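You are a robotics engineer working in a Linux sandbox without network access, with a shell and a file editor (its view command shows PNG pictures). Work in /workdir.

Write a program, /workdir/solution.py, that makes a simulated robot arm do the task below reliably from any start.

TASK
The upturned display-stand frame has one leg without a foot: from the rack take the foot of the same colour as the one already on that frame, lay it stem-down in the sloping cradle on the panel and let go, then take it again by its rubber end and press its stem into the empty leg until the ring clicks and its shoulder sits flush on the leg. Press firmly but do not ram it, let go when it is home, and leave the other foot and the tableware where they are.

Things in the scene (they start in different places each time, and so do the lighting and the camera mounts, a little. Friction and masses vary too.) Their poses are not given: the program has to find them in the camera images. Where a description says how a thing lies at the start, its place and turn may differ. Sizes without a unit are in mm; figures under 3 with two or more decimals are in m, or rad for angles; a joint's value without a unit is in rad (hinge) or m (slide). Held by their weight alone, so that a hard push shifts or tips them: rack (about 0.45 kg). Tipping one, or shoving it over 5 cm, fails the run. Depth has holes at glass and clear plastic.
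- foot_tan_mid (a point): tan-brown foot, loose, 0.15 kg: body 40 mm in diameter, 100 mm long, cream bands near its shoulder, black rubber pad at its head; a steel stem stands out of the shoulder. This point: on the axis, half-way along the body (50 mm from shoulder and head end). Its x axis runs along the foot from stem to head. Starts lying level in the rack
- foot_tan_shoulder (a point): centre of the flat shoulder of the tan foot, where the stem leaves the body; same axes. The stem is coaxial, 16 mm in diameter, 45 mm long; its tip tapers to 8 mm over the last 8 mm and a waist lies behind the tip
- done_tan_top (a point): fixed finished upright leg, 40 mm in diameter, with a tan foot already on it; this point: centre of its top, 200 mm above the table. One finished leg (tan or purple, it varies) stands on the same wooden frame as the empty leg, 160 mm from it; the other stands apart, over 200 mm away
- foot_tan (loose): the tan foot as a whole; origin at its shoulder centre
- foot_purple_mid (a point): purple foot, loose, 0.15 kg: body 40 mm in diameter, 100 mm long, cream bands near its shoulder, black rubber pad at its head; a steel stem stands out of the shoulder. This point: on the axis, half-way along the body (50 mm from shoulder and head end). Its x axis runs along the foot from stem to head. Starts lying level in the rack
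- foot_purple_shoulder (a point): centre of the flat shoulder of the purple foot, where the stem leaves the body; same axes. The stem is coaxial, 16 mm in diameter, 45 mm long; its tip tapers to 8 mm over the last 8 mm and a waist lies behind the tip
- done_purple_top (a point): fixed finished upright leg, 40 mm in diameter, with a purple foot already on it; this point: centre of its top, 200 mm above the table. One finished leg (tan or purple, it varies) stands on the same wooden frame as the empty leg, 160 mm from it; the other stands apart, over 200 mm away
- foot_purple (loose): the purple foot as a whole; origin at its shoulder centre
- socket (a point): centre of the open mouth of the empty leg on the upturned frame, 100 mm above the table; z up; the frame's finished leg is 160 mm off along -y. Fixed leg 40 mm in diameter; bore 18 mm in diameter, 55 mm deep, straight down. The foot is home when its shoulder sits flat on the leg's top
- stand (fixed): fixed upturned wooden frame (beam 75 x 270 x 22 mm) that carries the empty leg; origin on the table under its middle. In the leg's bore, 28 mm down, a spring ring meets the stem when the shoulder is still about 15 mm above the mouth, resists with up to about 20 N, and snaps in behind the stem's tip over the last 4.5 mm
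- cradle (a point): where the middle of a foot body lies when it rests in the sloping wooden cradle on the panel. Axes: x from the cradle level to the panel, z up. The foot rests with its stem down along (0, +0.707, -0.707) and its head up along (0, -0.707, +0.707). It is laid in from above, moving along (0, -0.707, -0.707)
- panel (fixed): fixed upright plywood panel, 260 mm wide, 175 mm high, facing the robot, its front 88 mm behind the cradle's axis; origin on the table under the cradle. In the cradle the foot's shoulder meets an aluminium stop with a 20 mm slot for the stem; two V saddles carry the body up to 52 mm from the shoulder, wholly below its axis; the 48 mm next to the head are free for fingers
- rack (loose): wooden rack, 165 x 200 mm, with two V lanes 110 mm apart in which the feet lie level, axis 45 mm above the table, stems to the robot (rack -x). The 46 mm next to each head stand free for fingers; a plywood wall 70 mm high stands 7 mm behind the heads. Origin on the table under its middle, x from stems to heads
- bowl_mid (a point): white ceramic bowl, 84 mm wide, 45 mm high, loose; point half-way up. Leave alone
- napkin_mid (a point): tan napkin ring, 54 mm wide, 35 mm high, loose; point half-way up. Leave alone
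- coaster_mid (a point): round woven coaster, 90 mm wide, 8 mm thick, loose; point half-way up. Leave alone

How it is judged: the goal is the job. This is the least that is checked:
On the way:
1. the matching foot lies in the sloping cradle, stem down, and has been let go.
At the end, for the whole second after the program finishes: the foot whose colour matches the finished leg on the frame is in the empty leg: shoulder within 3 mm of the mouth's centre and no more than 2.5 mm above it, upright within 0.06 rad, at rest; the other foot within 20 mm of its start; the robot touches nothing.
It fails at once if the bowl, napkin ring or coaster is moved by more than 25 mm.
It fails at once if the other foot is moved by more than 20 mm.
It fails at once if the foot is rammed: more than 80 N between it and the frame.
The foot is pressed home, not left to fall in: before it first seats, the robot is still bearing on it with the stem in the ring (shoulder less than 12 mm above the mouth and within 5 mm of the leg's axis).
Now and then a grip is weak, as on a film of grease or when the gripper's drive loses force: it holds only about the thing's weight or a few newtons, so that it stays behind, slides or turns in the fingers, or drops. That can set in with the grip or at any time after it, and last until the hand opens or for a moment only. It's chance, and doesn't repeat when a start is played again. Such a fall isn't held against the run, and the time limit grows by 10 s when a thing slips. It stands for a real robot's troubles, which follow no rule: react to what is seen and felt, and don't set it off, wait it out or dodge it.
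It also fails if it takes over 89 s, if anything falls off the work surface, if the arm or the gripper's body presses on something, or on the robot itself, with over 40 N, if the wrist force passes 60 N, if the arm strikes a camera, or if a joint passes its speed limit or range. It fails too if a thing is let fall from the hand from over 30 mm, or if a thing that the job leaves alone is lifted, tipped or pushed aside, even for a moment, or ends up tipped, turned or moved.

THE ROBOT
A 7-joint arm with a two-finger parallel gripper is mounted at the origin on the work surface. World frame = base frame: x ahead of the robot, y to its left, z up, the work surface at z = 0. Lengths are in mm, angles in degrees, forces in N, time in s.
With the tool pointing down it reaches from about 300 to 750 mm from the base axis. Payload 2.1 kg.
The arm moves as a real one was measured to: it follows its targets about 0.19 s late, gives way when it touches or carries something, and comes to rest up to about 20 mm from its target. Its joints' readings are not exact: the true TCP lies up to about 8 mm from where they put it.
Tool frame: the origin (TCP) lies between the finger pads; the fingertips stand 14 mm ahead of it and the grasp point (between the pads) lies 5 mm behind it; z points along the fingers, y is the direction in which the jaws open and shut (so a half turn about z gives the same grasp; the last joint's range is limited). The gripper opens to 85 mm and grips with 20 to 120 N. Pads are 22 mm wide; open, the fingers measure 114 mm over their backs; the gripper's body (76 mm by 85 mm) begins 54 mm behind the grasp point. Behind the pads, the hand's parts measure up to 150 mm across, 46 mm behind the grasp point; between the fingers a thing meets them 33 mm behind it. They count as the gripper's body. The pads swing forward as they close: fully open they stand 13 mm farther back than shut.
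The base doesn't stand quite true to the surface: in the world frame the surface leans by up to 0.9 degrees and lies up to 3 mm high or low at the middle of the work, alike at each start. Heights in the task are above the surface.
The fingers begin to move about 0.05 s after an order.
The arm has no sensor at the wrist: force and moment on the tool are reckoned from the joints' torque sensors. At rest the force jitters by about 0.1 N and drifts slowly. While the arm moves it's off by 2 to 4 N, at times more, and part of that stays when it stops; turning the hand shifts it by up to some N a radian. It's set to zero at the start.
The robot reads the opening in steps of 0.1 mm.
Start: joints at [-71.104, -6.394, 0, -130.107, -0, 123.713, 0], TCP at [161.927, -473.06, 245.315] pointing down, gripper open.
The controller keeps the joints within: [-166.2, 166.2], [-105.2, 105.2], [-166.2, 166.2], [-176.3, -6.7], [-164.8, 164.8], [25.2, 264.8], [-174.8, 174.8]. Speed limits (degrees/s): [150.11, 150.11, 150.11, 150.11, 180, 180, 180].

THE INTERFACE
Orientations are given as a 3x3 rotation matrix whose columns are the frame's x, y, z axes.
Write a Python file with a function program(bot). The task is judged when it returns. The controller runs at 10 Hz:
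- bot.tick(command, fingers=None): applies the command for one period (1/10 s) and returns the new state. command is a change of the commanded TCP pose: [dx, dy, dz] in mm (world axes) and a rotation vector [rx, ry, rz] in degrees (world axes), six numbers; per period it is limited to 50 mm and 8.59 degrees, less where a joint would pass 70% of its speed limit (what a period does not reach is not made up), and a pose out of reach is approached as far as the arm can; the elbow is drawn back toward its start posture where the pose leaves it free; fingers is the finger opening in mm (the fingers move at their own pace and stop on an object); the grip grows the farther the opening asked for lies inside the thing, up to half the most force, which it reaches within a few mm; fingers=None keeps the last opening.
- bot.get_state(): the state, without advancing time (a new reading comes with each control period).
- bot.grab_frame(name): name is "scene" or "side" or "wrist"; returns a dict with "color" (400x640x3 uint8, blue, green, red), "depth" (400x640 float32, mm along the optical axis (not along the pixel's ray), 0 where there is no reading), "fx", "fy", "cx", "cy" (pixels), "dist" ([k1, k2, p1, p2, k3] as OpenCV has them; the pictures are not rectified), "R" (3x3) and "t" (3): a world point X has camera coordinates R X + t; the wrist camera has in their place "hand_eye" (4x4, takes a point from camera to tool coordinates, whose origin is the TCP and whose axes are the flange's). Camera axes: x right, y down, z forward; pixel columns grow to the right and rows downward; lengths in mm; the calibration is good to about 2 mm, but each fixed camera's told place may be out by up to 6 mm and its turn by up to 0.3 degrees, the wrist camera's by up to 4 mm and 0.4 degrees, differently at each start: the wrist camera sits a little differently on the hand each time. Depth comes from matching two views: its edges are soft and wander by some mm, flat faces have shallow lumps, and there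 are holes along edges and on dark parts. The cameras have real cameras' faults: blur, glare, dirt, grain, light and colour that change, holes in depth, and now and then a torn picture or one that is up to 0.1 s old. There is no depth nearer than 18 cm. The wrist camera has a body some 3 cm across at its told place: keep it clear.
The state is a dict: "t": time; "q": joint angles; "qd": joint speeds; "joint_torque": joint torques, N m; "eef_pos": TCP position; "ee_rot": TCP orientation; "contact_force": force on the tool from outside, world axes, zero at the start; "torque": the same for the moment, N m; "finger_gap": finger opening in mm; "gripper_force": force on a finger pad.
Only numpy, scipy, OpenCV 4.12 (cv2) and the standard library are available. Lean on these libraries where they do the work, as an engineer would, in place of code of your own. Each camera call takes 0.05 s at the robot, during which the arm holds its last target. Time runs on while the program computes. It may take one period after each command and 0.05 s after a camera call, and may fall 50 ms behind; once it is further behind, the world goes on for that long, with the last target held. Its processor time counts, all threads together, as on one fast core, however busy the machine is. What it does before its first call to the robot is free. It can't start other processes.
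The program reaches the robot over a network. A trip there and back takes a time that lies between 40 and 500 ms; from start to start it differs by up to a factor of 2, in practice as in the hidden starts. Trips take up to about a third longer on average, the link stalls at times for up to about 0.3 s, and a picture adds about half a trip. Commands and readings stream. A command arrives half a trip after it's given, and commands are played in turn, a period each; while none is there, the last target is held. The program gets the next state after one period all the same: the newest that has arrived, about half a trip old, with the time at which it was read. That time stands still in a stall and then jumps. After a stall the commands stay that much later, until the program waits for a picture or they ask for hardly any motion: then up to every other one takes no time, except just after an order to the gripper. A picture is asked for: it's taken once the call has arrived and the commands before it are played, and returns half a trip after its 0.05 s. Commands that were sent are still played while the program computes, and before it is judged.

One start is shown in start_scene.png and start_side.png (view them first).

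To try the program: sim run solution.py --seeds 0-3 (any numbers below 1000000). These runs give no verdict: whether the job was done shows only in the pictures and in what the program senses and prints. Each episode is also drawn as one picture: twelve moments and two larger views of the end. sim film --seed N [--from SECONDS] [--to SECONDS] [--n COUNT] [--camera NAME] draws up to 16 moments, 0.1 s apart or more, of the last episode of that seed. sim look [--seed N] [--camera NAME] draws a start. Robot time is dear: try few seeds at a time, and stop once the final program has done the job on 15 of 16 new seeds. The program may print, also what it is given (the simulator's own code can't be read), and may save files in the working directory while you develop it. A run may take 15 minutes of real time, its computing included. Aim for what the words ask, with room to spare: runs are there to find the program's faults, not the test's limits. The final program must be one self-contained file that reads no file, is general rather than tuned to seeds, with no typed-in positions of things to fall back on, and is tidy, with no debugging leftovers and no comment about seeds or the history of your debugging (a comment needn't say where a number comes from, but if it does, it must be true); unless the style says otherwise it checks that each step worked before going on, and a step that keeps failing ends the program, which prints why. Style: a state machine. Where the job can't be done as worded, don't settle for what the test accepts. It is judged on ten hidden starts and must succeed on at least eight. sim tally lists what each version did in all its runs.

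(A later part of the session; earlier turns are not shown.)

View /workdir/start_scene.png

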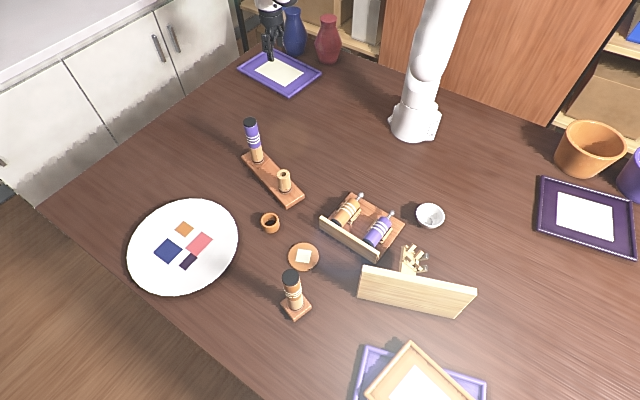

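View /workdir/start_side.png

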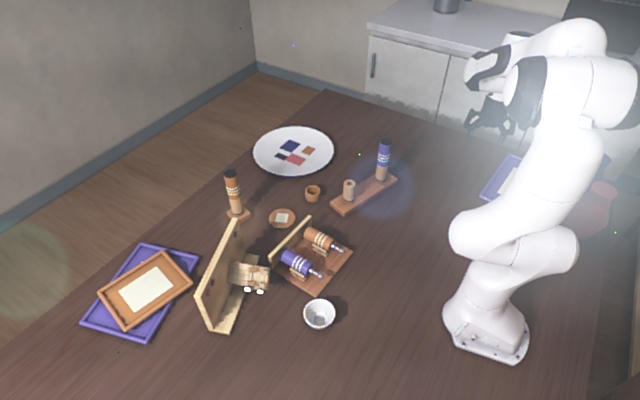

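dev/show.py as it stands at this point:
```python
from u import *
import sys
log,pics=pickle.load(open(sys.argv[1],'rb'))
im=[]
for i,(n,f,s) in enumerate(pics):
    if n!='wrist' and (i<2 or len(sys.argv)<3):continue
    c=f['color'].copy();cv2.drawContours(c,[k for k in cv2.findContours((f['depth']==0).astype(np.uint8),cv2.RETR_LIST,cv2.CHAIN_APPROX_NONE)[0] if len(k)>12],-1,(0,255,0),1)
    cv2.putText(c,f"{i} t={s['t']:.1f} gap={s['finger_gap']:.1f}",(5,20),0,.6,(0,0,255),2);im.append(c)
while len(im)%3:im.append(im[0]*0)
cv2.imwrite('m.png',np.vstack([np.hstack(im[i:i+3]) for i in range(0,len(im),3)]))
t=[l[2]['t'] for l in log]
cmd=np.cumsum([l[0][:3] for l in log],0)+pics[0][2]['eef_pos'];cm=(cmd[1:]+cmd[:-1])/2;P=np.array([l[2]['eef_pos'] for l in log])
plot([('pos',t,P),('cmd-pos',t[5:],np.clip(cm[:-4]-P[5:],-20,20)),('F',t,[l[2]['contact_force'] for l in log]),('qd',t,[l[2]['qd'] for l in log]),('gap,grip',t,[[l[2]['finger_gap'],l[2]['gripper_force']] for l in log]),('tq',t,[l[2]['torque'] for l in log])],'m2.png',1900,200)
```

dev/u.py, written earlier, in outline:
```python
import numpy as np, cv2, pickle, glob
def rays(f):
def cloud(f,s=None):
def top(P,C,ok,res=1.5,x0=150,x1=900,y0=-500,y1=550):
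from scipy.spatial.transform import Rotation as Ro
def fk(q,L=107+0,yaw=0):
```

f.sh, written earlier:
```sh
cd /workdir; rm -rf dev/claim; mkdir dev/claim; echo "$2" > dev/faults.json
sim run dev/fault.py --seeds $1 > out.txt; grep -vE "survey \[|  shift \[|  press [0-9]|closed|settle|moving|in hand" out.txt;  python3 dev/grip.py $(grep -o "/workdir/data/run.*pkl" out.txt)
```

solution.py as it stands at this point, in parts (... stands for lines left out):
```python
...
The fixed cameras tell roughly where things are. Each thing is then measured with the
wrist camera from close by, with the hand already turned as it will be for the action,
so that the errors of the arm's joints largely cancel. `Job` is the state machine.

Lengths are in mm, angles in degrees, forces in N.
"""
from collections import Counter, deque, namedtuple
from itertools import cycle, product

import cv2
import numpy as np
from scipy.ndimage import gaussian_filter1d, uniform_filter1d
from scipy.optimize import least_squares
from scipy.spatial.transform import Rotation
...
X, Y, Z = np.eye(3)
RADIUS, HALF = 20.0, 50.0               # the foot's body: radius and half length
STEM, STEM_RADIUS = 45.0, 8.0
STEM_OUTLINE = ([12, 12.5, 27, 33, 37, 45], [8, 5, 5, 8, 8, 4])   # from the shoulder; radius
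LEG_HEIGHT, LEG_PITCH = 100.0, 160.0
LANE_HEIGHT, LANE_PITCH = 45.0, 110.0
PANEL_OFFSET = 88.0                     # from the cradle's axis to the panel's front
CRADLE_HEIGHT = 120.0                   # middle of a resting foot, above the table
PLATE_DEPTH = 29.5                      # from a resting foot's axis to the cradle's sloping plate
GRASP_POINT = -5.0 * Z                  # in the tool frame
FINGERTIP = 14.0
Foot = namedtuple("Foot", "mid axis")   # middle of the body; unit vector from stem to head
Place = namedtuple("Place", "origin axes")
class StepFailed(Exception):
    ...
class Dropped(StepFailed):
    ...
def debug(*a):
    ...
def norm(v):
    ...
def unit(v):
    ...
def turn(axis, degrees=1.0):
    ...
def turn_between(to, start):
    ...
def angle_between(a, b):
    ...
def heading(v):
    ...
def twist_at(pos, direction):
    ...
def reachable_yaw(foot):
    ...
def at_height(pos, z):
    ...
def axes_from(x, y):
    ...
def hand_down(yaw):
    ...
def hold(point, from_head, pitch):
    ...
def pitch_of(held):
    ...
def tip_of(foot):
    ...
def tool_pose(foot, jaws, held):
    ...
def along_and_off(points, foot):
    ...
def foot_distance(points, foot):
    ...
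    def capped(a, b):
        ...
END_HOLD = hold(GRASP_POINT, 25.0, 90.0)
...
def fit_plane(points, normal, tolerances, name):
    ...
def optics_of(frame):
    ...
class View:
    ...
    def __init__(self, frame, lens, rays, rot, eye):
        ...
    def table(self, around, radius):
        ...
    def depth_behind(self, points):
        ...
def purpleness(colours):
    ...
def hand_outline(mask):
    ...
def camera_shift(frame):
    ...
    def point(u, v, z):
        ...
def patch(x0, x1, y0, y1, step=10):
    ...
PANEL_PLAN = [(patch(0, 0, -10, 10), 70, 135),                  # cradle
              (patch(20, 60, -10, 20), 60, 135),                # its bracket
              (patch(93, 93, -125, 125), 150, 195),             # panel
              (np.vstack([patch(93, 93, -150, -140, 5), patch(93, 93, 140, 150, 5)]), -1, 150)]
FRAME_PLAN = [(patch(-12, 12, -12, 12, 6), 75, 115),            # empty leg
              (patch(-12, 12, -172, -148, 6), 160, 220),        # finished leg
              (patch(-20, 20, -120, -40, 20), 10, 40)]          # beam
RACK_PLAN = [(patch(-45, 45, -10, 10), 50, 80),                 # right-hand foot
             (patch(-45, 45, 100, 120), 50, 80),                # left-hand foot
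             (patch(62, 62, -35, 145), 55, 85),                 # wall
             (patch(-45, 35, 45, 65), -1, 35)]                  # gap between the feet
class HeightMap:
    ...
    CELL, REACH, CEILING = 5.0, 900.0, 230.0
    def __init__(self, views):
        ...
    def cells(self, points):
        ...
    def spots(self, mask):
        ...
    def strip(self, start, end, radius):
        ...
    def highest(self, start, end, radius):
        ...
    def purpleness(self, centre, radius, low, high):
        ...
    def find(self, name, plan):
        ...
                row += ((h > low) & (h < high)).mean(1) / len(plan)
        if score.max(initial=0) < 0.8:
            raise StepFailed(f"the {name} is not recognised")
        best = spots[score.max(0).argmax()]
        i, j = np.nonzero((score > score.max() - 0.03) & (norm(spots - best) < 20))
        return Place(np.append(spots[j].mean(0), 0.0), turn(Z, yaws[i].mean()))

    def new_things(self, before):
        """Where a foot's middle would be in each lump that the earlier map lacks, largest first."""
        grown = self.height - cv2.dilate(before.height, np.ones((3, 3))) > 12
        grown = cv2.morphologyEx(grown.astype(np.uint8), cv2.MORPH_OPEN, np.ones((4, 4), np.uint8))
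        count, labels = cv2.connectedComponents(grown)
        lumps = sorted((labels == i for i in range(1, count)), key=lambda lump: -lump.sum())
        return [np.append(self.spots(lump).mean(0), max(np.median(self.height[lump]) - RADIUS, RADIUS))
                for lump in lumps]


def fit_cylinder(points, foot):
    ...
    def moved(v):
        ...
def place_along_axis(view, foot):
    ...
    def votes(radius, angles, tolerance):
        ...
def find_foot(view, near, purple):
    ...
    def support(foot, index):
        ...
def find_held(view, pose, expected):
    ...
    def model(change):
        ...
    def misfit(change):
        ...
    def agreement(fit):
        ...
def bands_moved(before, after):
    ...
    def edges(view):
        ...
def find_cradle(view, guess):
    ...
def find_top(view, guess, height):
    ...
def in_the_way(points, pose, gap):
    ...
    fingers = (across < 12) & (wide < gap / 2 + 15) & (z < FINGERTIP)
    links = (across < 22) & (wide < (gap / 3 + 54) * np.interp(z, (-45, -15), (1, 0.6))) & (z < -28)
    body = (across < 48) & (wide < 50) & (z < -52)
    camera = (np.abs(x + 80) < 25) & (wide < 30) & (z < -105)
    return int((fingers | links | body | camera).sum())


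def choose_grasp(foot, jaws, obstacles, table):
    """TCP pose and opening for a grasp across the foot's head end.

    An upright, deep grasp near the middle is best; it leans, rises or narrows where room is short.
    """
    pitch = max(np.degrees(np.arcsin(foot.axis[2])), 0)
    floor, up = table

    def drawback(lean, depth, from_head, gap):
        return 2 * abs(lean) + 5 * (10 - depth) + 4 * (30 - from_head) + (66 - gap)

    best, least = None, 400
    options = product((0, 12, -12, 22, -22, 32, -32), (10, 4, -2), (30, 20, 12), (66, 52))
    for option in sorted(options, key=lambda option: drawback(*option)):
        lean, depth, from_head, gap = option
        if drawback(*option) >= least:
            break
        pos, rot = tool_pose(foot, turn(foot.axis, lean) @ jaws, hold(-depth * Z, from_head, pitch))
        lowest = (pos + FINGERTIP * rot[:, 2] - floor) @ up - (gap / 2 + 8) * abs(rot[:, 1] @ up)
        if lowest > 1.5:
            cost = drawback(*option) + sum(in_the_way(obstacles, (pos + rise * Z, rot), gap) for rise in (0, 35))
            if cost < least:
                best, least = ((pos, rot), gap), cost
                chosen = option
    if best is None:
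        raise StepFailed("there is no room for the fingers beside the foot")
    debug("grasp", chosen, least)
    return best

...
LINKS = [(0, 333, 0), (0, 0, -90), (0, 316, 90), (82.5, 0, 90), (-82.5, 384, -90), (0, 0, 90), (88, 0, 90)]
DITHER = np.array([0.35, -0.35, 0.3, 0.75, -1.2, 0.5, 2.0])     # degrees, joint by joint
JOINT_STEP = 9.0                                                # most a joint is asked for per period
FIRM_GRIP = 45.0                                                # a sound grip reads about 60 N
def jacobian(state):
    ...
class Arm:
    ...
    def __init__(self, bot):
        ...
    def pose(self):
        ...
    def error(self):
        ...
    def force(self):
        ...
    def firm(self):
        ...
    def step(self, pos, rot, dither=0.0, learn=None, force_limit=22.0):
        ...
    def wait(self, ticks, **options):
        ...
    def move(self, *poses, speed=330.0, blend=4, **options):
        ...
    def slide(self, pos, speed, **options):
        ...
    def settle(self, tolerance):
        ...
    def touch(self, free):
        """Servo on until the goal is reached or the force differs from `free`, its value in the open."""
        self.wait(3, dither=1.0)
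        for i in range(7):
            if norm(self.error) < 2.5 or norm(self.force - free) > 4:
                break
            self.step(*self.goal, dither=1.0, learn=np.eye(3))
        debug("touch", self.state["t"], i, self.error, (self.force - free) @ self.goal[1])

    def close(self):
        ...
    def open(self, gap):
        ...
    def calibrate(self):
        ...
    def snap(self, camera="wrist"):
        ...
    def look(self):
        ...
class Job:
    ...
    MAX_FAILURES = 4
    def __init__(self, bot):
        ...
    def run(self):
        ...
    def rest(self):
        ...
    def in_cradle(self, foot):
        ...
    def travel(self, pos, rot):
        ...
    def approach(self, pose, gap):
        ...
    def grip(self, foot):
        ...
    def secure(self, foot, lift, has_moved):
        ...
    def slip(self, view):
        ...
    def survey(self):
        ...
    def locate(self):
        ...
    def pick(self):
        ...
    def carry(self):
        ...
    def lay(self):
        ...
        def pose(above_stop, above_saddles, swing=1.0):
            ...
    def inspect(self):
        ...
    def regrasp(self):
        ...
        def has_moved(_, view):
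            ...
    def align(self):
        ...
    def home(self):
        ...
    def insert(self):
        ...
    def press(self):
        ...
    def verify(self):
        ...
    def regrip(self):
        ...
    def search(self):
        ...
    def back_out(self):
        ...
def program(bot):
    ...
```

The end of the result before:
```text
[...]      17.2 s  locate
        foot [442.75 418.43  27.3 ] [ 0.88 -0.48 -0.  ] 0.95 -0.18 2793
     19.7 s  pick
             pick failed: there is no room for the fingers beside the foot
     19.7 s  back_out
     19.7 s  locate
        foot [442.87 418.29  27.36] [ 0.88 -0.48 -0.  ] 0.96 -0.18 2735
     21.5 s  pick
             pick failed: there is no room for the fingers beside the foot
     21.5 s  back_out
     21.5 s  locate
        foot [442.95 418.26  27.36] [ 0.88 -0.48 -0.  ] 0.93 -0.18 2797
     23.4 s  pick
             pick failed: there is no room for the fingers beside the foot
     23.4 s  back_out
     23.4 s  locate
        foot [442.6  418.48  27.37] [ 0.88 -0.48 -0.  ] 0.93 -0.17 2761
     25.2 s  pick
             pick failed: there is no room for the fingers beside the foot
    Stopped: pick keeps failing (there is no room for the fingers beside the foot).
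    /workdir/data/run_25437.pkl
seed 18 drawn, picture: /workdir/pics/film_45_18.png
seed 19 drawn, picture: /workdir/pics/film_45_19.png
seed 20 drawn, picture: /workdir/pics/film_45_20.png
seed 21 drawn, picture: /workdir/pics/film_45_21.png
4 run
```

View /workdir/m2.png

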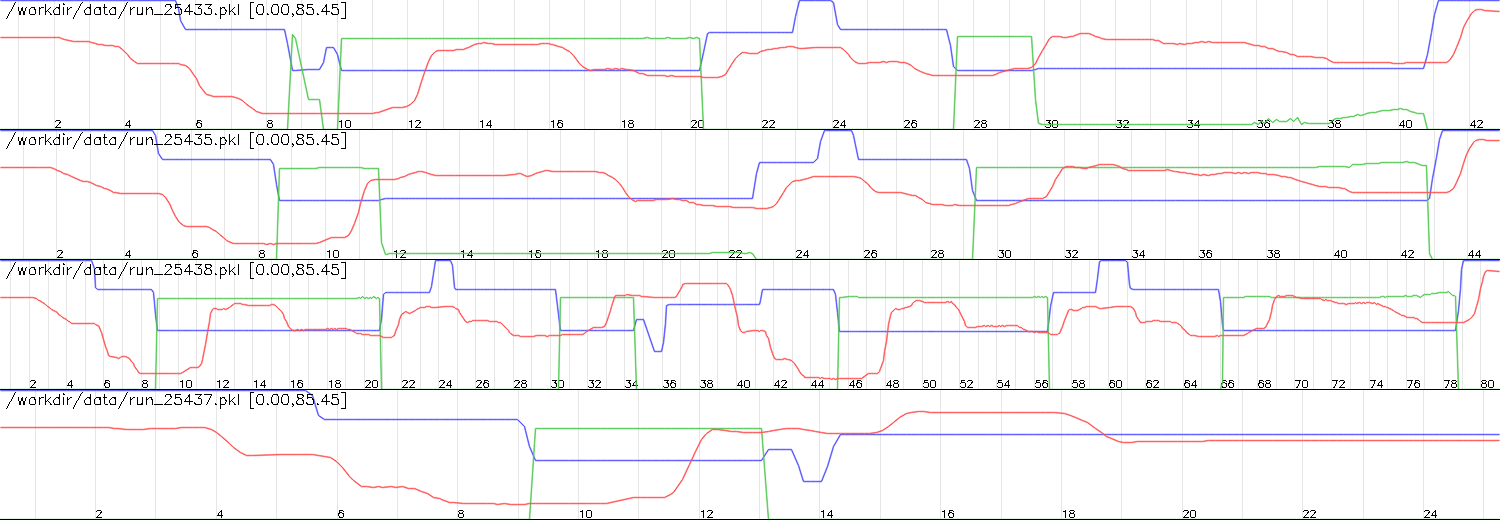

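```bash
cd /workdir; python3 dev/show.py data/run_25437.pkl; cat solution.py | sed -n '/^class Job/,$p'
```

View /workdir/pics/film_45_21.png

View /workdir/m.png

```text
class Job:
    """The state machine. Each state does one step, checks it, and returns the next state.

    survey > locate > pick > carry > lay > inspect > regrasp > align > insert > press > verify

    A failed step backs out and goes on at `fallback`. A lost foot leads to `search`, and one that
    is not quite home to `regrip`.
    """

    MAX_FAILURES = 4

    def __init__(self, bot):
        self.arm = Arm(bot)
        self.map = self.cradle = self.purple = None
        self.socket, self.up, self.leg_height = None, Z, LEG_HEIGHT
        self.foot = self.held = None            # the foot in the world, and in the hand
        self.obstacles = self.table = None
        self.cradle_measured = False
        self.nudges = cycle((0.0, 3.0, -3.0))   # aim of successive insertions, along the pads
        self.press_force = 24.0
        self.fallback = self.way_out = None

    def run(self):
        failures = Counter()
        state = self.survey
        while state:
            print(f"{self.arm.state['t']:5.1f} s  {state.__name__}")
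            if state != self.back_out:
                self.fallback, self.way_out = state, None
            trim = self.arm.trim
            try:
                state = state()
            except StepFailed as why:
                self.arm.trim = trim        # what it learned while blocked is of no use
                failures[state.__name__] += 1
                print(f"         {state.__name__} failed: {why}")
                if failures[state.__name__] >= self.MAX_FAILURES:
                    print(f"Stopped: {state.__name__} keeps failing ({why}).")
                    return
                if isinstance(why, Dropped):
                    self.arm.holding, self.fallback = False, self.search
                state = self.back_out
        print("Done: the foot is home.")

    # -- helpers

    def rest(self):
        """A foot at rest in the cradle, the jaws' direction there, and the way out of the cradle."""
        origin, axes = self.cradle
        return Foot(origin + CRADLE_HEIGHT * axes[:, 2], axes @ unit(Z - Y)), -axes[:, 0], axes @ unit(Z + Y)

    def in_cradle(self, foot):
        rest = self.rest()[0]
        return norm(foot.mid - rest.mid) < 10 and abs(foot.axis @ rest.axis) > np.cos(np.radians(6))

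    def travel(self, pos, rot):
        """Go up, across above everything that stands in between, and down."""
        here, facing = self.arm.goal
        hang = 120.0 if self.arm.holding else FINGERTIP
        level = max(self.map.highest(here, pos, 50) + hang + 20, self.map.highest(here, pos, 125) + 35)
        start, end = at_height(here, max(level, here[2])), at_height(pos, max(level, pos[2]))
        yaws = [heading(p) + twist_at(p, np.cross(r[:, 1], -Z)) for p, r in ((here, facing), (pos, rot))]
        middle = [((start + end) / 2, hand_down(np.mean(yaws)))] if np.ptp(yaws) > 150 else []
        self.arm.move((start, facing), *middle, (end, rot), (pos, rot), speed=400.0, blend=5)

    def approach(self, pose, gap):
        """Come in along the fingers, opened to `gap`, until they are around the foot."""
        arm, (pos, rot) = self.arm, pose
        self.way_out = [(pos - 50 * rot[:, 2], rot)]
        arm.fingers = gap
        arm.move(*self.way_out, speed=180.0, blend=3, dither=1.0)
        arm.settle((4.0, 2.0, 6.0))
        arm.slide(pos, 70.0, force_limit=15.0)
        arm.settle((1.8, 1.1, 2.0))

    def grip(self, foot):
        """Close the fingers and note how the foot sits between them."""
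        self.arm.close()
        pos, rot = self.arm.pose
        self.held = Foot((foot.mid - pos) @ rot * [1, 0, 1], unit(foot.axis @ rot * [1, 0, 1]))
        debug("in hand", (foot.mid - pos) @ rot, foot.axis @ rot)

    def secure(self, foot, lift, has_moved):
        """Grip and lift a little. If the grip gives or the foot moves in it, set it back and grip anew."""
        arm = self.arm
        pos, rot = arm.goal
        for _ in range(3):
            self.grip(foot)
            before = arm.snap()
            if arm.firm:
                arm.move((pos + lift, rot), speed=80.0, blend=2)
                arm.wait(2)
                # A second picture rules out a torn one.
                if not arm.faltered and not all(has_moved(before, arm.snap()) for _ in range(2)):
                    return
                arm.move((pos, rot), speed=80.0, blend=2, dither=1.0)
                arm.wait(5, dither=1.0)
            print("         the grip did not hold")
            arm.open(54.0)
        raise StepFailed("the grip does not hold")

    def slip(self, view):
        """The foot as the wrist camera sees it in the hand, and how far its tip is from where it was."""
        seen = find_held(view, self.arm.pose, self.held)
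        shift = tip_of(seen) - tip_of(self.held)
        debug("tip shift", shift)
        return seen, norm(np.cross(shift, self.held.axis)), abs(shift @ self.held.axis)

    # -- states

    def survey(self):
        arm = self.arm
        arm.calibrate()
        self.map = HeightMap([arm.snap("scene"), arm.snap("side")])
        self.cradle = self.map.find("panel", PANEL_PLAN)
        frame = self.map.find("frame", FRAME_PLAN)
        rack = self.map.find("rack", RACK_PLAN)
        self.socket = frame.origin + LEG_HEIGHT * Z
        wanted = self.map.purpleness(frame.origin - LEG_PITCH * frame.axes[:, 1], 32, 110, 190)
        lanes = [rack.origin + LANE_HEIGHT * Z + y * rack.axes[:, 1] for y in (0, LANE_PITCH)]
        shades = [self.map.purpleness(lane, 30, 50, 75) for lane in lanes]
        debug("survey", self.cradle.origin, heading(self.cradle.axes[:, 0]), self.socket, lanes[0], wanted, shades)
        if abs(wanted) < 0.02 or np.ptp(shades) < 0.04:
            raise StepFailed("the colours cannot be told apart")
        self.purple = wanted > 0
        self.foot = Foot(lanes[np.argmax(shades) if self.purple else np.argmin(shades)], rack.axes[:, 0])
        self.map.height[self.map.strip(tip_of(self.foot), self.foot.mid + 45 * self.foot.axis, 30)] = LANE_HEIGHT - 3
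        return self.locate

    def locate(self):
        """Measure the loose foot from above."""
        self.fallback = self.search
        mid, axis = self.foot
        over = mid + 40 * unit(at_height(axis, 0))
        level = max(mid[2] + 130, self.map.highest(over, over, 75) + 30)
        self.travel(at_height(over, level), hand_down(reachable_yaw(self.foot)))
        view = self.arm.look()
        foot = find_foot(view, mid, self.purple) or find_foot(self.arm.snap(), mid, self.purple)
        if foot is None:
            raise StepFailed("the foot is not where it was expected")
        self.foot = foot
        if norm(foot.mid - mid) > 25 or angle_between(foot.axis, axis) > 20:
            self.fallback = self.locate
            raise StepFailed("the foot has moved")
        self.table = view.table(mid, 300)
        points = view.points[view.valid]
        points = np.vstack([points, self.map.points[self.map.points[:, 2] > 110]])
        points = points[norm(points[:, :2] - mid[:2]) < 120]
        self.obstacles = points[foot_distance(points, foot) > 6]
        return self.pick

    def pick(self):
        """Take the foot across its free end, in the roomiest way, and test the grip with a short lift."""
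        self.fallback = self.locate
        foot = self.foot
        if foot.axis[2] < -0.6:
            raise StepFailed("the foot stands on its head")
        jaws = hand_down(reachable_yaw(foot))[:, 1]
        foot = Foot(foot.mid, axes_from(jaws, foot.axis)[:, 1])
        self.approach(*choose_grasp(foot, jaws, self.obstacles, self.table))
        self.secure(foot, 24 * Z, lambda before, after: foot.axis[2] < 0.15 and bands_moved(before, after))
        return self.carry

    def carry(self):
        """Bring the foot to where the camera sees the cradle beside it, and measure both."""
        arm = self.arm
        rest, jaws, out = self.rest()
        first_look = not self.cradle_measured
        _, rot = tool_pose(rest, jaws, hold(GRASP_POINT, HALF, 0.0) if first_look else self.held)
        self.travel(rest.mid + 20 * rest.axis + 50 * out + 60 * Z + 115 * jaws, rot)
        view = arm.look()
        if first_look:
            self.cradle, self.cradle_measured = find_cradle(view, self.cradle), True
        seen, swung, slid = self.slip(view)
        if swung > 7 or slid > 4:
            print("         the foot has shifted in the fingers")
            self.held = seen
        askew = angle_between(arm.goal[1] @ self.held.axis, rest.axis)
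        if askew > (8 if first_look and arm.firm else 52):
            raise StepFailed("the foot does not lie at the cradle's slope")
        return self.lay

    def lay(self):
        """Set the shoulder down just above the stop, lay the body on the saddles, and let go.

        A foot that has swung in the fingers comes in at its present slope and is then tipped about
        its shoulder, which works whether the grip has recovered or still lets it swing.
        """
        self.fallback = self.carry
        arm = self.arm
        rest, jaws, out = self.rest()
        shoulder = rest.mid - HALF * rest.axis
        arrival = unit(axes_from(jaws, arm.goal[1] @ self.held.axis)[:, 1])

        def pose(above_stop, above_saddles, swing=1.0):
            axis = unit(rest.axis + swing * (arrival - rest.axis))
            mid = shoulder + above_stop * rest.axis + above_saddles * out + HALF * axis
            return tool_pose(Foot(mid, axis), jaws, self.held)

        hover, rot = pose(5, 28)
        self.way_out = [(hover + 35 * Z, rot)]
        arm.move((hover + 45 * Z, rot), (hover, rot), speed=180.0, dither=1.0)
        arm.settle((2.5, 1.4, 3.0))
        free = arm.force
        arm.slide(pose(5, 3)[0], 50.0, force_limit=15.0)
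        arm.move(*[pose(4, -2, swing) for swing in (1, 0.67, 0.33, 0)], pose(0, -2, 0),
                 speed=50.0, blend=2, dither=1.0)
        arm.touch(free)
        if norm(arm.error) > 11:
            raise StepFailed("the foot does not go into the cradle")
        arm.open(64.0)
        self.fallback, self.way_out = self.inspect, None
        pos, rot = arm.goal
        arm.move((pos + 25 * out + 50 * Z, rot), speed=150.0, blend=2)
        return self.inspect

    def inspect(self):
        """Check that the foot rests in the cradle, and measure it from the side it is taken from."""
        self.fallback = self.search
        rest, jaws, out = self.rest()
        pos, rot = tool_pose(rest, jaws, END_HOLD)
        spot = pos + 55 * rest.axis + 55 * out
        if norm(self.arm.goal[0] - spot) < 120:
            self.arm.move((spot, rot))
        else:
            self.travel(spot, rot)
        self.arm.fingers = 85.0
        for picture in (self.arm.look, self.arm.snap):
            foot = find_foot(picture(), rest.mid, self.purple)
            if foot is not None and self.in_cradle(foot):
                debug("rest err", (foot.mid - rest.mid) @ axes_from(rest.axis, jaws), foot.axis @ axes_from(rest.axis, jaws))
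                self.foot = Foot(foot.mid, rest.axis)
                return self.regrasp
        raise StepFailed("the foot is not seen resting in the cradle")

    def regrasp(self):
        """Take the foot by its rubber end, and test the grip with a short lift."""
        self.fallback = self.inspect
        rest, jaws, out = self.rest()

        def has_moved(_, view):
            try:
                return max(self.slip(view)[1:]) > 7
            except StepFailed:
                return True

        self.approach(tool_pose(self.foot, jaws, END_HOLD), 66.0)
        self.secure(self.foot, 28 * out + 5 * rest.axis, has_moved)
        return self.align

    def align(self):
        """Bring the foot upright to where the camera sees the empty leg beside it, and measure both."""
        _, jaws, _ = self.rest()
        pos, rot = tool_pose(Foot(self.socket + (HALF + STEM + 25) * Z, Z), jaws, self.held)
        self.travel(pos + 55 * np.cross(jaws, -Z), rot)
        view = self.arm.look()
        seen, swung, slid = self.slip(view)
        turned = angle_between(seen.axis, self.held.axis)
        if max(swung, slid) > (3 if self.arm.faltered else 6):
            print("         the foot has shifted in the fingers")
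            self.held = seen
        else:
            self.held = Foot((seen.mid + self.held.mid) / 2, unit(seen.axis + self.held.axis))
        if turned > 5:
            raise StepFailed("the foot does not hang upright")
        self.socket, self.up, self.leg_height = find_top(view, self.socket, LEG_HEIGHT)
        return self.insert

    def home(self):
        return tool_pose(Foot(self.socket + HALF * self.up, self.up), self.rest()[1], self.held)

    def insert(self):
        """Lower the stem into the bore, down to the ring."""
        self.fallback = self.align
        arm, up = self.arm, self.up
        home, rot = self.home()
        home = home + next(self.nudges) * rot[:, 0]
        self.way_out = [(home + (STEM + 20) * up, rot)]
        arm.move((home + (STEM + 20) * up, rot), (home + (STEM + 10) * up, rot), speed=150.0, blend=3, dither=1.0)
        arm.settle((0.8, 0.8, 3.0))
        free = arm.force @ up
        for _ in range(40):
            height = (arm.pose[0] - home) @ up
            if height < 27:
                debug("entered", arm.state["t"], arm.error, arm.force @ rot)
                return self.press
            if arm.force @ up - free > 9:
                break
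            arm.step(arm.goal[0] - 2.5 * up, rot, dither=1.0)
        raise StepFailed("the stem does not enter the bore")

    def press(self):
        """Build up the force, more gently as it grows, until the shoulder is down; then let go."""
        self.fallback = self.verify
        arm, up = self.arm, self.up
        home, rot = self.home()
        free = np.clip(arm.force @ up, -5, 0)
        for _ in range(70):
            height, force = (arm.pose[0] - home) @ up, arm.force @ up - free
            debug("press", arm.state["t"], (arm.pose[0] - home) @ rot, force) if _ % 4 == 0 else 0
            if force > (self.press_force if height < 5 else 30):
                break
            arm.step(arm.goal[0] - np.clip(0.13 * (28 - force), 0.7, 2.5) * up, rot, dither=0.6, force_limit=40.0)
        debug("pressed", arm.state["t"], (arm.pose[0] - home) @ rot, arm.force @ rot)
        eased = arm.goal[0] + ((arm.pose[0] - arm.goal[0]) @ up - 3) * up
        arm.move((eased, rot), speed=150.0, blend=2, force_limit=np.inf)
        arm.wait(2, force_limit=np.inf)
        arm.open(85.0)
        return self.verify

    def verify(self):
        """Draw back, and check by the height of the foot's top that its shoulder sits on the leg."""
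        pos, rot = self.arm.goal
        jaws = self.rest()[1]
        spot = self.socket + 205 * self.up + 45 * np.cross(jaws, -Z)
        self.way_out = [(at_height(pos, spot[2] - 40), rot)]
        self.arm.move(*self.way_out, (spot, axes_from(np.cross(jaws, -Z), jaws)), speed=250.0, force_limit=40.0)
        top, _, height = find_top(self.arm.look(), self.socket, 2 * LEG_HEIGHT)
        gap = height - self.leg_height - 2 * HALF
        print(f"         the shoulder is {gap:.1f} mm above the leg")
        if gap < 1.8 and norm(top[:2] - self.socket[:2]) < 8:
            return None
        self.foot = Foot(top - HALF * self.up, self.up)
        self.fallback, self.way_out = self.regrip, None
        raise StepFailed("the foot is not home")

    def regrip(self):
        """Take a foot that stands in the leg afresh, to press it harder."""
        self.fallback = self.verify
        self.approach(tool_pose(self.foot, self.rest()[1], END_HOLD), 66.0)
        self.grip(self.foot)
        self.press_force = 29.0
        return self.press

    def search(self):
        """Find a lost foot among the things that were not there at the start."""
        arm = self.arm
        here, facing = arm.goal
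        arm.move((at_height(here, max(here[2], 280)), hand_down(heading(np.cross(facing[:, 1], -Z)))))
        view = arm.look()
        lumps = HeightMap([view, arm.snap("scene"), arm.snap("side")]).new_things(self.map)
        lumps = [lump for lump in lumps if 270 < norm(lump[:2]) < 780][:3]
        debug("lumps", np.array(lumps))
        if any(norm(lump[:2] - self.socket[:2]) < 20 and lump[2] > LEG_HEIGHT + HALF for lump in lumps):
            return self.verify
        for go_closer, lump in product((False, True), lumps):
            if go_closer:
                rot = hand_down(heading(lump))
                self.travel(at_height(lump + 30 * rot[:, 0], 235), rot)
                view = arm.look()
            foot = find_foot(view, lump, self.purple)
            if foot is not None:
                self.foot = foot
                return self.inspect if self.in_cradle(foot) else self.locate
        raise StepFailed("the foot is not found within reach")

    def back_out(self):
        """Take the load off, let go unless the foot is to be carried on, and leave by the way in."""
        arm = self.arm
        if arm.forces and norm(arm.force) > 12:
            arm.move(arm.pose, speed=150.0, blend=2, force_limit=np.inf)
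            arm.wait(4, force_limit=np.inf)
        if self.fallback not in (self.carry, self.align) and arm.state["finger_gap"] < 2 * RADIUS + 8:
            arm.open(56.0)
        if self.way_out:
            arm.move(*self.way_out, speed=150.0, blend=2)
        return self.fallback


def program(bot):
    Job(bot).run()
```

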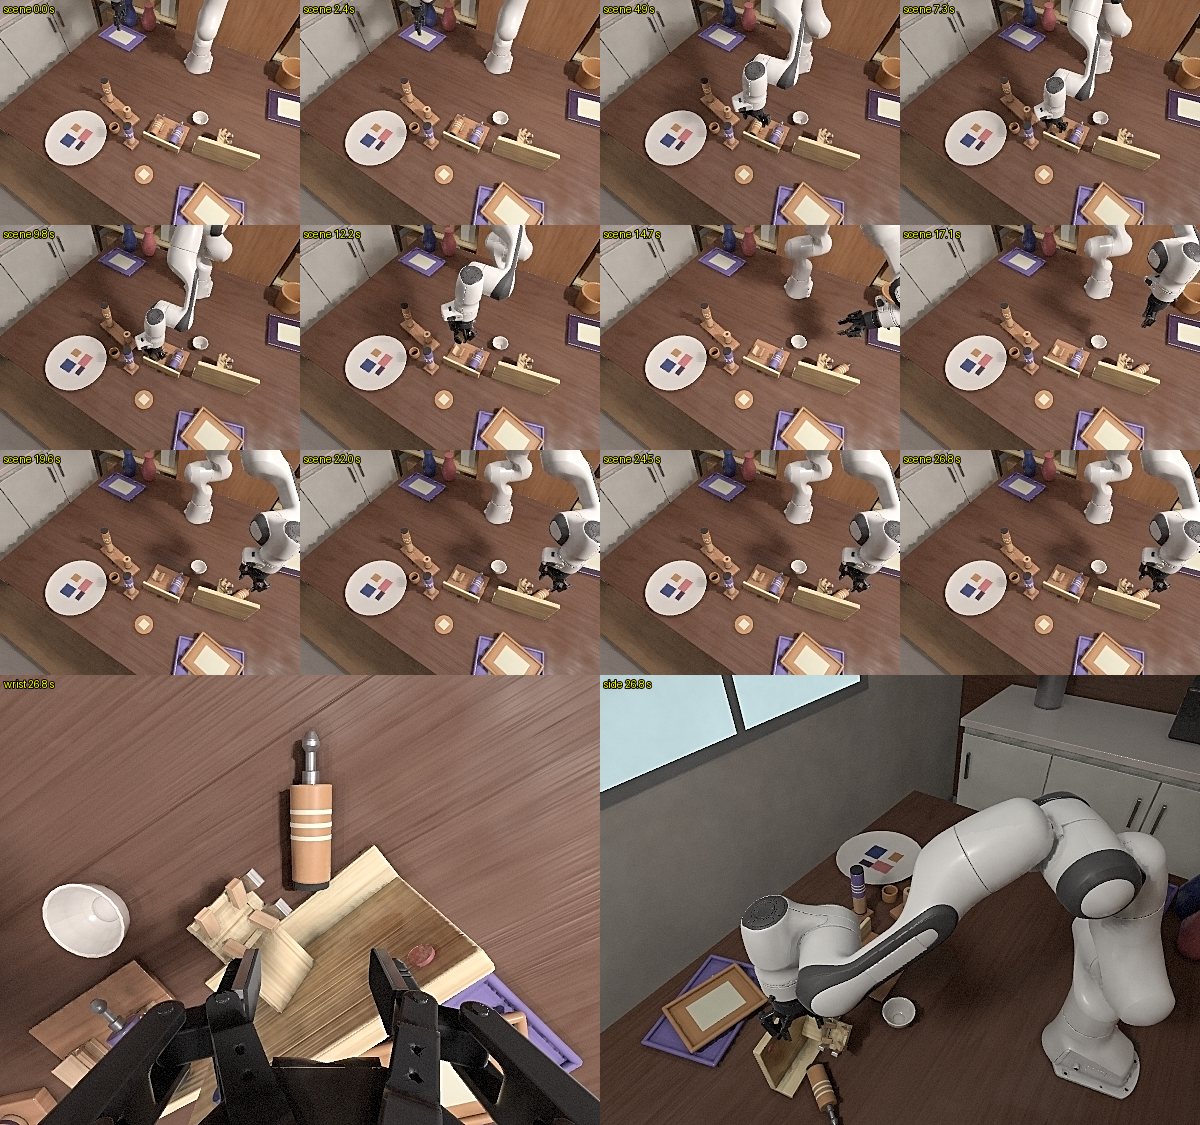

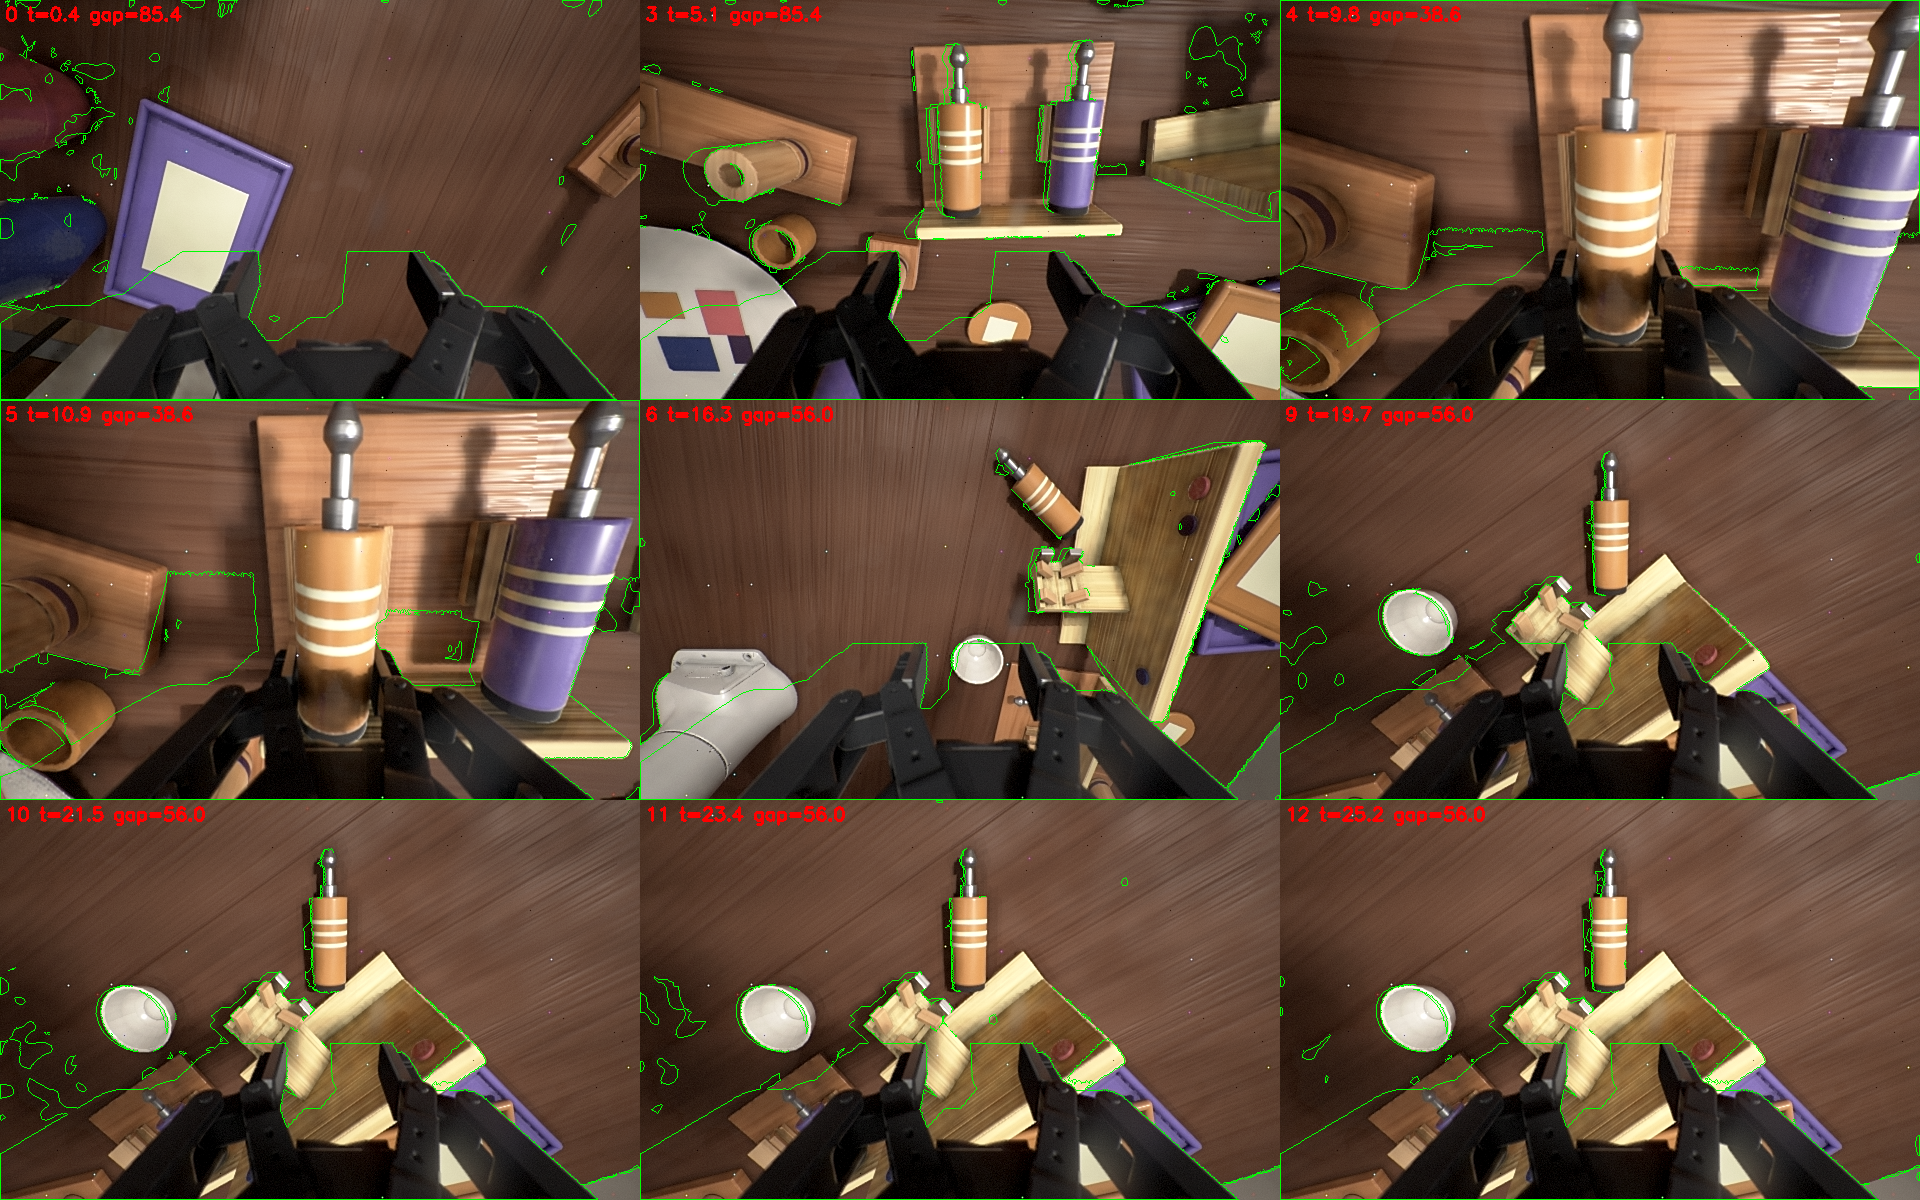

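```bash
cd /workdir; python3 - <<'E'
s=open('solution.py').read()
def rep(a,b):
    global s
    assert s.count(a)==1,(s.count(a),a)
    s=s.replace(a,b)
def between(a,b,new):
    global s
    i=s.index(a);j=s.index(b,i)
    s=s[:i]+new+s[j:]
rep("import cycle, product","import product")
rep('''def choose_grasp(foot, jaws, obstacles, table):
    """TCP pose and opening for a grasp across the foot's head end.

    An upright, deep grasp near the middle is best; it leans, rises or narrows where room is short.
    """''','''def choose_grasp(foot, jaws, places, obstacles, table):
    """TCP pose and opening for a grasp across the foot at one of `places` from its head, or None.

    An upright, deep grasp at the first place is best; it leans, rises or narrows where room is short.
    """''')
rep("4 * (30 - from_head)","4 * abs(from_head - places[0])")
rep("(10, 4, -2), (30, 20, 12), (66, 52))","(10, 4, -2), places, (66, 52))")
rep('''                chosen = option
    if best is None:
        raise StepFailed("there is no room for the fingers beside the foot")
    debug("grasp", chosen, least)
''','''                debug("grasp", option, least)
''')
rep('''    def new_things(''','''    def open_spot(self, near):
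        """The nearest place within easy reach that has room all round for a foot and the hand."""
        room = cv2.distanceTransform((self.height == 0).astype(np.uint8), cv2.DIST_L2, 3) * self.CELL
        spots = self.spots(room > 110)
        spots = spots[(spots[:, 0] > 200) & (np.abs(norm(spots) - 480) < 120)]
        if not len(spots):
            raise StepFailed("there is no open place on the table")
        return spots[norm(spots - near[:2]).argmin()]

    def new_things(''')
between("        self.approach(*choose_grasp(","    def carry",'''        grasp = choose_grasp(foot, jaws, (30, 20, 12), self.obstacles, self.table)
        if grasp:
            self.approach(*grasp)
            level = foot.axis[2] < 0.15
            self.secure(foot, 24 * Z, lambda before, after: level and bands_moved(before, after))
            return self.carry
        grasp = choose_grasp(foot, jaws, (55, 72, 88), self.obstacles, self.table)
        if grasp:
            self.approach(*grasp)
            self.secure(foot, 24 * Z, lambda before, after: False)
            return self.set_down
        raise StepFailed("there is no room for the fingers beside the foot")

    def set_down(self):
        """Move a fallen foot whose head end was hemmed in to open table, to pick it up from there."""
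        arm, (floor, up) = self.arm, self.table
        spot = np.append(self.map.open_spot(arm.goal[0]), 0.0)
        spot = spot + ((floor - spot) @ up + RADIUS) * up
        axis, jaws, _ = hand_down(heading(spot)).T
        self.foot = Foot(spot, axis)
        pos, rot = tool_pose(self.foot, jaws, self.held)
        pos = at_height(pos, max(pos[2], spot[2] - RADIUS + FINGERTIP + 2))
        self.travel(pos + 50 * Z, rot)
        arm.settle((6.0, 6.0, 6.0))
        free = arm.force
        arm.slide(pos, 70.0)
        arm.touch(free)
        arm.open(66.0)
        self.fallback = self.search
        arm.move((pos + 50 * Z, rot), speed=150.0, blend=2)
        return self.locate

''')
rep("if self.fallback not in (self.carry, self.align) and arm","carrying = self.fallback in (self.carry, self.align, self.set_down)\n        if not carrying and arm")
rep('''            if norm(self.error) < 2.5 or norm(self.force - free) > 4:
''','''            left = self.goal[1] @ self.error
            if norm(left) < 2.5 or (free - self.force) @ unit(left) > 4:
''')
rep('''until the goal is reached or the force differs from `free`, its value in the open."""''','''until the goal is reached or something resists. `free` is the force in the open."""''')
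rep('''        self.nudges = cycle((0.0, 3.0, -3.0))   # aim of successive insertions, along the pads
''','')
rep("        self.fallback = self.way_out = None\n","        self.fallback = self.way_out = None\n        self.retries = 0                        # earlier failures of the present state\n")
rep("            trim = self.arm.trim\n","            self.retries, trim = failures[state.__name__], self.arm.trim\n")
rep("home = home + next(self.nudges) * rot[:, 0]","home = home + (0, 3, -3)[self.retries % 3] * rot[:, 0]      # the aim is least sure along the pads")
rep("50 * out + 60 * Z + 115 * jaws, rot)","50 * out + 60 * Z + (115 + 12 * self.retries) * jaws, rot)")
rep("self.travel(pos + 55 * np.cross(jaws, -Z), rot)","self.travel(pos + (55 + 10 * self.retries) * np.cross(jaws, -Z), rot)")
rep("205 * self.up + 45 * np.cross","205 * self.up + (45 - 15 * self.retries) * np.cross")
rep("if 270 < norm(lump[:2]) < 780][:3]","if lump[0] > 0 and 270 < norm(lump[:2]) < 780][:3]")
rep("speed=400.0, blend=5)","speed=330.0 if self.arm.holding else 400.0, blend=5)")
open('solution.py','w').write(s)
E
cat > dev/t_grasp.py <<'E'
from u import *
import sys,time;sys.path.insert(0,'.')
import solution as S
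log,pics=pickle.load(open('data/run_25437.pkl','rb'));shift=S.camera_shift(pics[0][1]);o=S.optics_of(pics[0][1])
M=S.HeightMap([S.View(f,*S.optics_of(f),f['R'].T,-f['R'].T@f['t']) for n,f,s in pics[1:3]])
n,f,s=pics[9];m=f['hand_eye'];R=s['ee_rot'];v=S.View(f,*o,R@m[:3,:3],s['eef_pos']+R@(m[:3]@np.append(shift,1)))
foot=S.find_foot(v,np.array([440,420,27.]),False);p=np.vstack([v.points[v.valid],M.points[M.points[:,2]>110]]);p=p[S.norm(p[:,:2]-foot.mid[:2])<120];p=p[S.foot_distance(p,foot)>6]
for pl in((30,20,12),(55,72,88)):
    t=time.process_time();print(S.choose_grasp(foot,S.hand_down(S.reachable_yaw(foot))[:,1],pl,p,v.table(foot.mid,300)) is not None,time.process_time()-t)
print(M.open_spot(foot.mid),M.open_spot(np.array([500,0,0.])),M.open_spot(np.array([500,-250,0.])))
E
OMP_NUM_THREADS=1 python3 dev/t_grasp.py
bash dev/f.sh 21-24 '[{"state":"carry","after":18,"ticks":5,"gap":46},{"state":"lay","after":12,"ticks":5,"gap":46},{"state":"carry","after":10,"ticks":999,"gap":39.94},{"state":"press","after":2,"ticks":999,"gap":40.3}]'
```

```text
    foot [443.35 418.1   27.3 ] [ 0.88 -0.48 -0.  ] 0.94 -0.18 2799
False 0.02305462600000041
    grasp (0, 4, 55, 52) 139
    grasp (0, -2, 55, 66) 131
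True 0.016943724999999965
[322.5 472.5] [ 422.5 -112.5] [ 402.5 -227.5]
seed 21: ran (76.08 s, 2.36 s of it while the program computed)
  peaks (forces smoothed over 0.04 s; joint_speed as a share of its limit): {'wrist_N': 25.97, 'joint_speed': 0.6}
  printed:
    FAULT {'state': 'carry', 'after': 18, 'ticks': 5, 'gap': 46}
      0.0 s  survey
      1.3 s  locate
        foot [570.62   9.82  49.33] [ 1.    0.08 -0.  ] 0.94 -0.17 4029
      5.5 s  pick
        grasp (0, 10, 30, 66) 11
        bands 0.98 0.98 -1
     11.2 s  carry
        >>> fault 13.0333 [517.461 124.783 231.994]
             carry failed: the foot slipped out of the fingers
     14.0 s  back_out
     14.6 s  search
        lumps [[399.43 416.44  20.  ]
     [404.7  346.89  21.22]]
        foot [407.81 370.88  26.95] [ 0.26 -0.97 -0.  ] 0.93 -0.18 1553
     17.5 s  locate
        foot [408.14 369.66  26.55] [ 0.27 -0.96 -0.  ] 0.94 -0.19 3805
     19.7 s  pick
        grasp (0, 4, 88, 66) 226
     25.5 s  set_down
        touch 31.46 6 [-0.05  0.01  3.56] [-0.24 -1.49  0.53]
     32.5 s  locate
        foot [305.44 465.66  28.24] [0.55 0.83 0.  ] 0.95 -0.18 3937
     34.5 s  pick
        grasp (0, 4, 30, 52) 63
        grasp (0, -2, 30, 66) 60
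        bands 1.0 1.0 0
     40.7 s  carry
        cradle [462.52 326.55   7.58] 4.02 2153 11.5
        held [ 0.85  0.72 -0.13 -0.82  0.59] 0.98 1 65 0
        tip shift [ 0.86  0.   -1.77]
     44.8 s  lay
        touch 49.77 6 [-1.19  0.26  3.64] [ 2.2   0.47 -1.55]
     50.9 s  inspect
        foot [463.14 329.01 127.31] [ 0.14 -0.7   0.7 ] 0.96 -0.17 2269
        rest err [ 0.92 -0.2   1.3 ] [1.   0.01 0.01]
     53.9 s  regrasp
        held [-0.26  0.51 -0.08 -0.46  0.26] 1.0 1 49 42
        tip shift [-1.22  0.   -0.07]
     60.1 s  align
        held [ 0.1   0.65  0.33 -1.41  0.04] 0.84 1 50 50
        tip shift [-2.86  0.    0.32]
        top [ 577.68 -168.5    18.61] 99.47 0.27
     63.8 s  insert
        entered 68.65 [ 0.69 -0.42 19.52] [ 0.56 -3.39  1.05]
     68.7 s  press
        pressed 71.36 [-0.14  0.38 -1.81] [ -2.45   2.03 -23.32]
     72.5 s  verify
        top [ 577.83 -168.28   18.8 ] 199.32 0.3
             the shoulder is -0.1 mm above the leg
    Done: the foot is home.
    /workdir/data/run_30938.pkl
seed 22: ran (44.04 s, 3.23 s of it while the program computed)
  peaks (forces smoothed over 0.04 s; joint_speed as a share of its limit): {'wrist_N': 17.13, 'joint_speed': 0.57}
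  printed:
    FAULT {'state': 'lay', 'after': 12, 'ticks': 5, 'gap': 46}
      0.0 s  survey
      2.3 s  locate
        foot [533.46 111.36  48.28] [ 0.99  0.13 -0.01] 0.96 -0.14 3867
      6.9 s  pick
        grasp (0, 10, 30, 66) 4
        bands 1.0 1.0 -1
     12.8 s  carry
        cradle [551.82 325.25   6.93] -4.03 1976 9.94
        held [ 1.87  0.75 -0.2  -0.42 -0.35] 0.98 1 65 0
        tip shift [ 1.88  0.   -1.07]
     16.7 s  lay
        >>> fault 18.1417 [524.026 311.122 209.89 ]
        touch 20.65 0 [-7.75  0.26 26.83] [  4.55   0.95 -13.69]
             lay failed: the foot does not go into the cradle
     20.6 s  back_out
     21.7 s  carry
        held [-5.21  5.79  0.05  9.46  2.08] 0.93 8 69 0
        tip shift [-3.81  0.   19.35]
             the foot has shifted in the fingers
     24.1 s  lay
        touch 28.14 0 [-1.83  0.59 25.65] [  1.29   5.98 -12.55]
             lay failed: the foot does not go into the cradle
     28.1 s  back_out
     29.3 s  carry
        held [-0.28  6.19  0.13  0.42  2.26] 0.98 8 63 0
        tip shift [-0.14  0.    1.01]
     31.5 s  lay
        touch 35.83 0 [-3.33  0.34 23.2 ] [  2.28   2.26 -10.17]
             lay failed: the foot does not go into the cradle
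     35.8 s  back_out
     36.4 s  carry
        held [-0.08  6.22  0.04  0.44  2.3 ] 1.0 8 63 0
        tip shift [0.07 0.   0.97]
     38.6 s  lay
        touch 42.42 0 [-3.2   0.25 23.35] [  3.14   1.48 -12.55]
             lay failed: the foot does not go into the cradle
    Stopped: lay keeps failing (the foot does not go into the cradle).
    /workdir/data/run_30940.pkl
seed 23: ran (22.1 s, 1.04 s of it while the program computed)
  peaks (forces smoothed over 0.04 s; joint_speed as a share of its limit): {'wrist_N': 4.51, 'joint_speed': 0.52}
  printed:
    FAULT {'state': 'carry', 'after': 10, 'ticks': 999, 'gap': 39.94}
      0.0 s  survey
      1.3 s  locate
        foot [488.72  66.53  48.23] [ 1.   -0.06 -0.  ] 0.96 -0.1 3915
      4.8 s  pick
        grasp (0, 10, 30, 66) 8
        bands 0.98 0.98 -1
     10.9 s  carry
        >>> fault 11.875 [518.071  66.025 155.537]
        cradle [536.27 378.19   8.48] -2.35 2144 0.73
             carry failed: the foot is not seen in the hand
     15.4 s  back_out
     15.4 s  carry
             carry failed: the foot is not seen in the hand
     17.1 s  back_out
     17.1 s  carry
             carry failed: the foot is not seen in the hand
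     19.0 s  back_out
     19.0 s  carry
             carry failed: the foot is not seen in the hand
    Stopped: carry keeps failing (the foot is not seen in the hand).
    /workdir/data/run_30945.pkl
seed 24: ran (50.6 s, 2.84 s of it while the program computed)
  peaks (forces smoothed over 0.04 s; joint_speed as a share of its limit): {'wrist_N': 28.57, 'joint_speed': 0.61}
  printed:
    FAULT {'state': 'press', 'after': 2, 'ticks': 999, 'gap': 40.3}
      0.0 s  survey
      2.4 s  locate
        foot [494.11  -9.71  48.2 ] [ 1.    0.04 -0.01] 0.95 -0.07 3877
      6.0 s  pick
        grasp (0, 10, 30, 66) 6
        bands 0.99 0.99 0
     12.4 s  carry
        cradle [513.31 162.16   4.3 ] 6.63 2080 16.86
        held [ 0.52  0.61 -0.23 -0.97  1.96] 0.97 1 70 0
        tip shift [ 0.54  0.   -2.15]
     15.9 s  lay
        touch 22.45 6 [-2.56 -1.    5.13] [ 0.92 -1.66 -3.16]
     23.6 s  inspect
        foot [512.99 168.27 125.94] [ 0.21 -0.69  0.7 ] 0.96 -0.09 2274
        rest err [ 1.75  0.25 -0.59] [1.   0.01 0.02]
     26.8 s  regrasp
        held [-0.07  1.12 -0.01 -0.28 -0.22] 1.0 1 49 41
        tip shift [-0.65  0.   -0.01]
     33.7 s  align
        held [ 0.16  1.23  0.3  -0.62  0.36] 0.87 1 49 48
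        tip shift [-1.13  0.    0.3 ]
        top [ 441.15 -297.02   18.7 ] 99.88 0.32
     37.4 s  insert
        entered 42.38 [ 1.37  0.47 19.72] [ 0.43 -0.81 -0.16]
     42.4 s  press
        >>> fault 42.5917 [ 441.141 -294.68   191.653]
        pressed 45.58 [ 1.12 -1.67 19.26] [ -5.74   5.13 -24.09]
     46.8 s  verify
        top [ 440.84 -296.79   18.57] 200.04 0.38
             the shoulder is 0.2 mm above the leg
    Done: the foot is home.
    /workdir/data/run_30943.pkl
seed 21 drawn, picture: /workdir/pics/film_49_21.png
seed 22 drawn, picture: /workdir/pics/film_49_22.png
seed 23 drawn, picture: /workdir/pics/film_49_23.png
seed 24 drawn, picture: /workdir/pics/film_49_24.png
4 run
```

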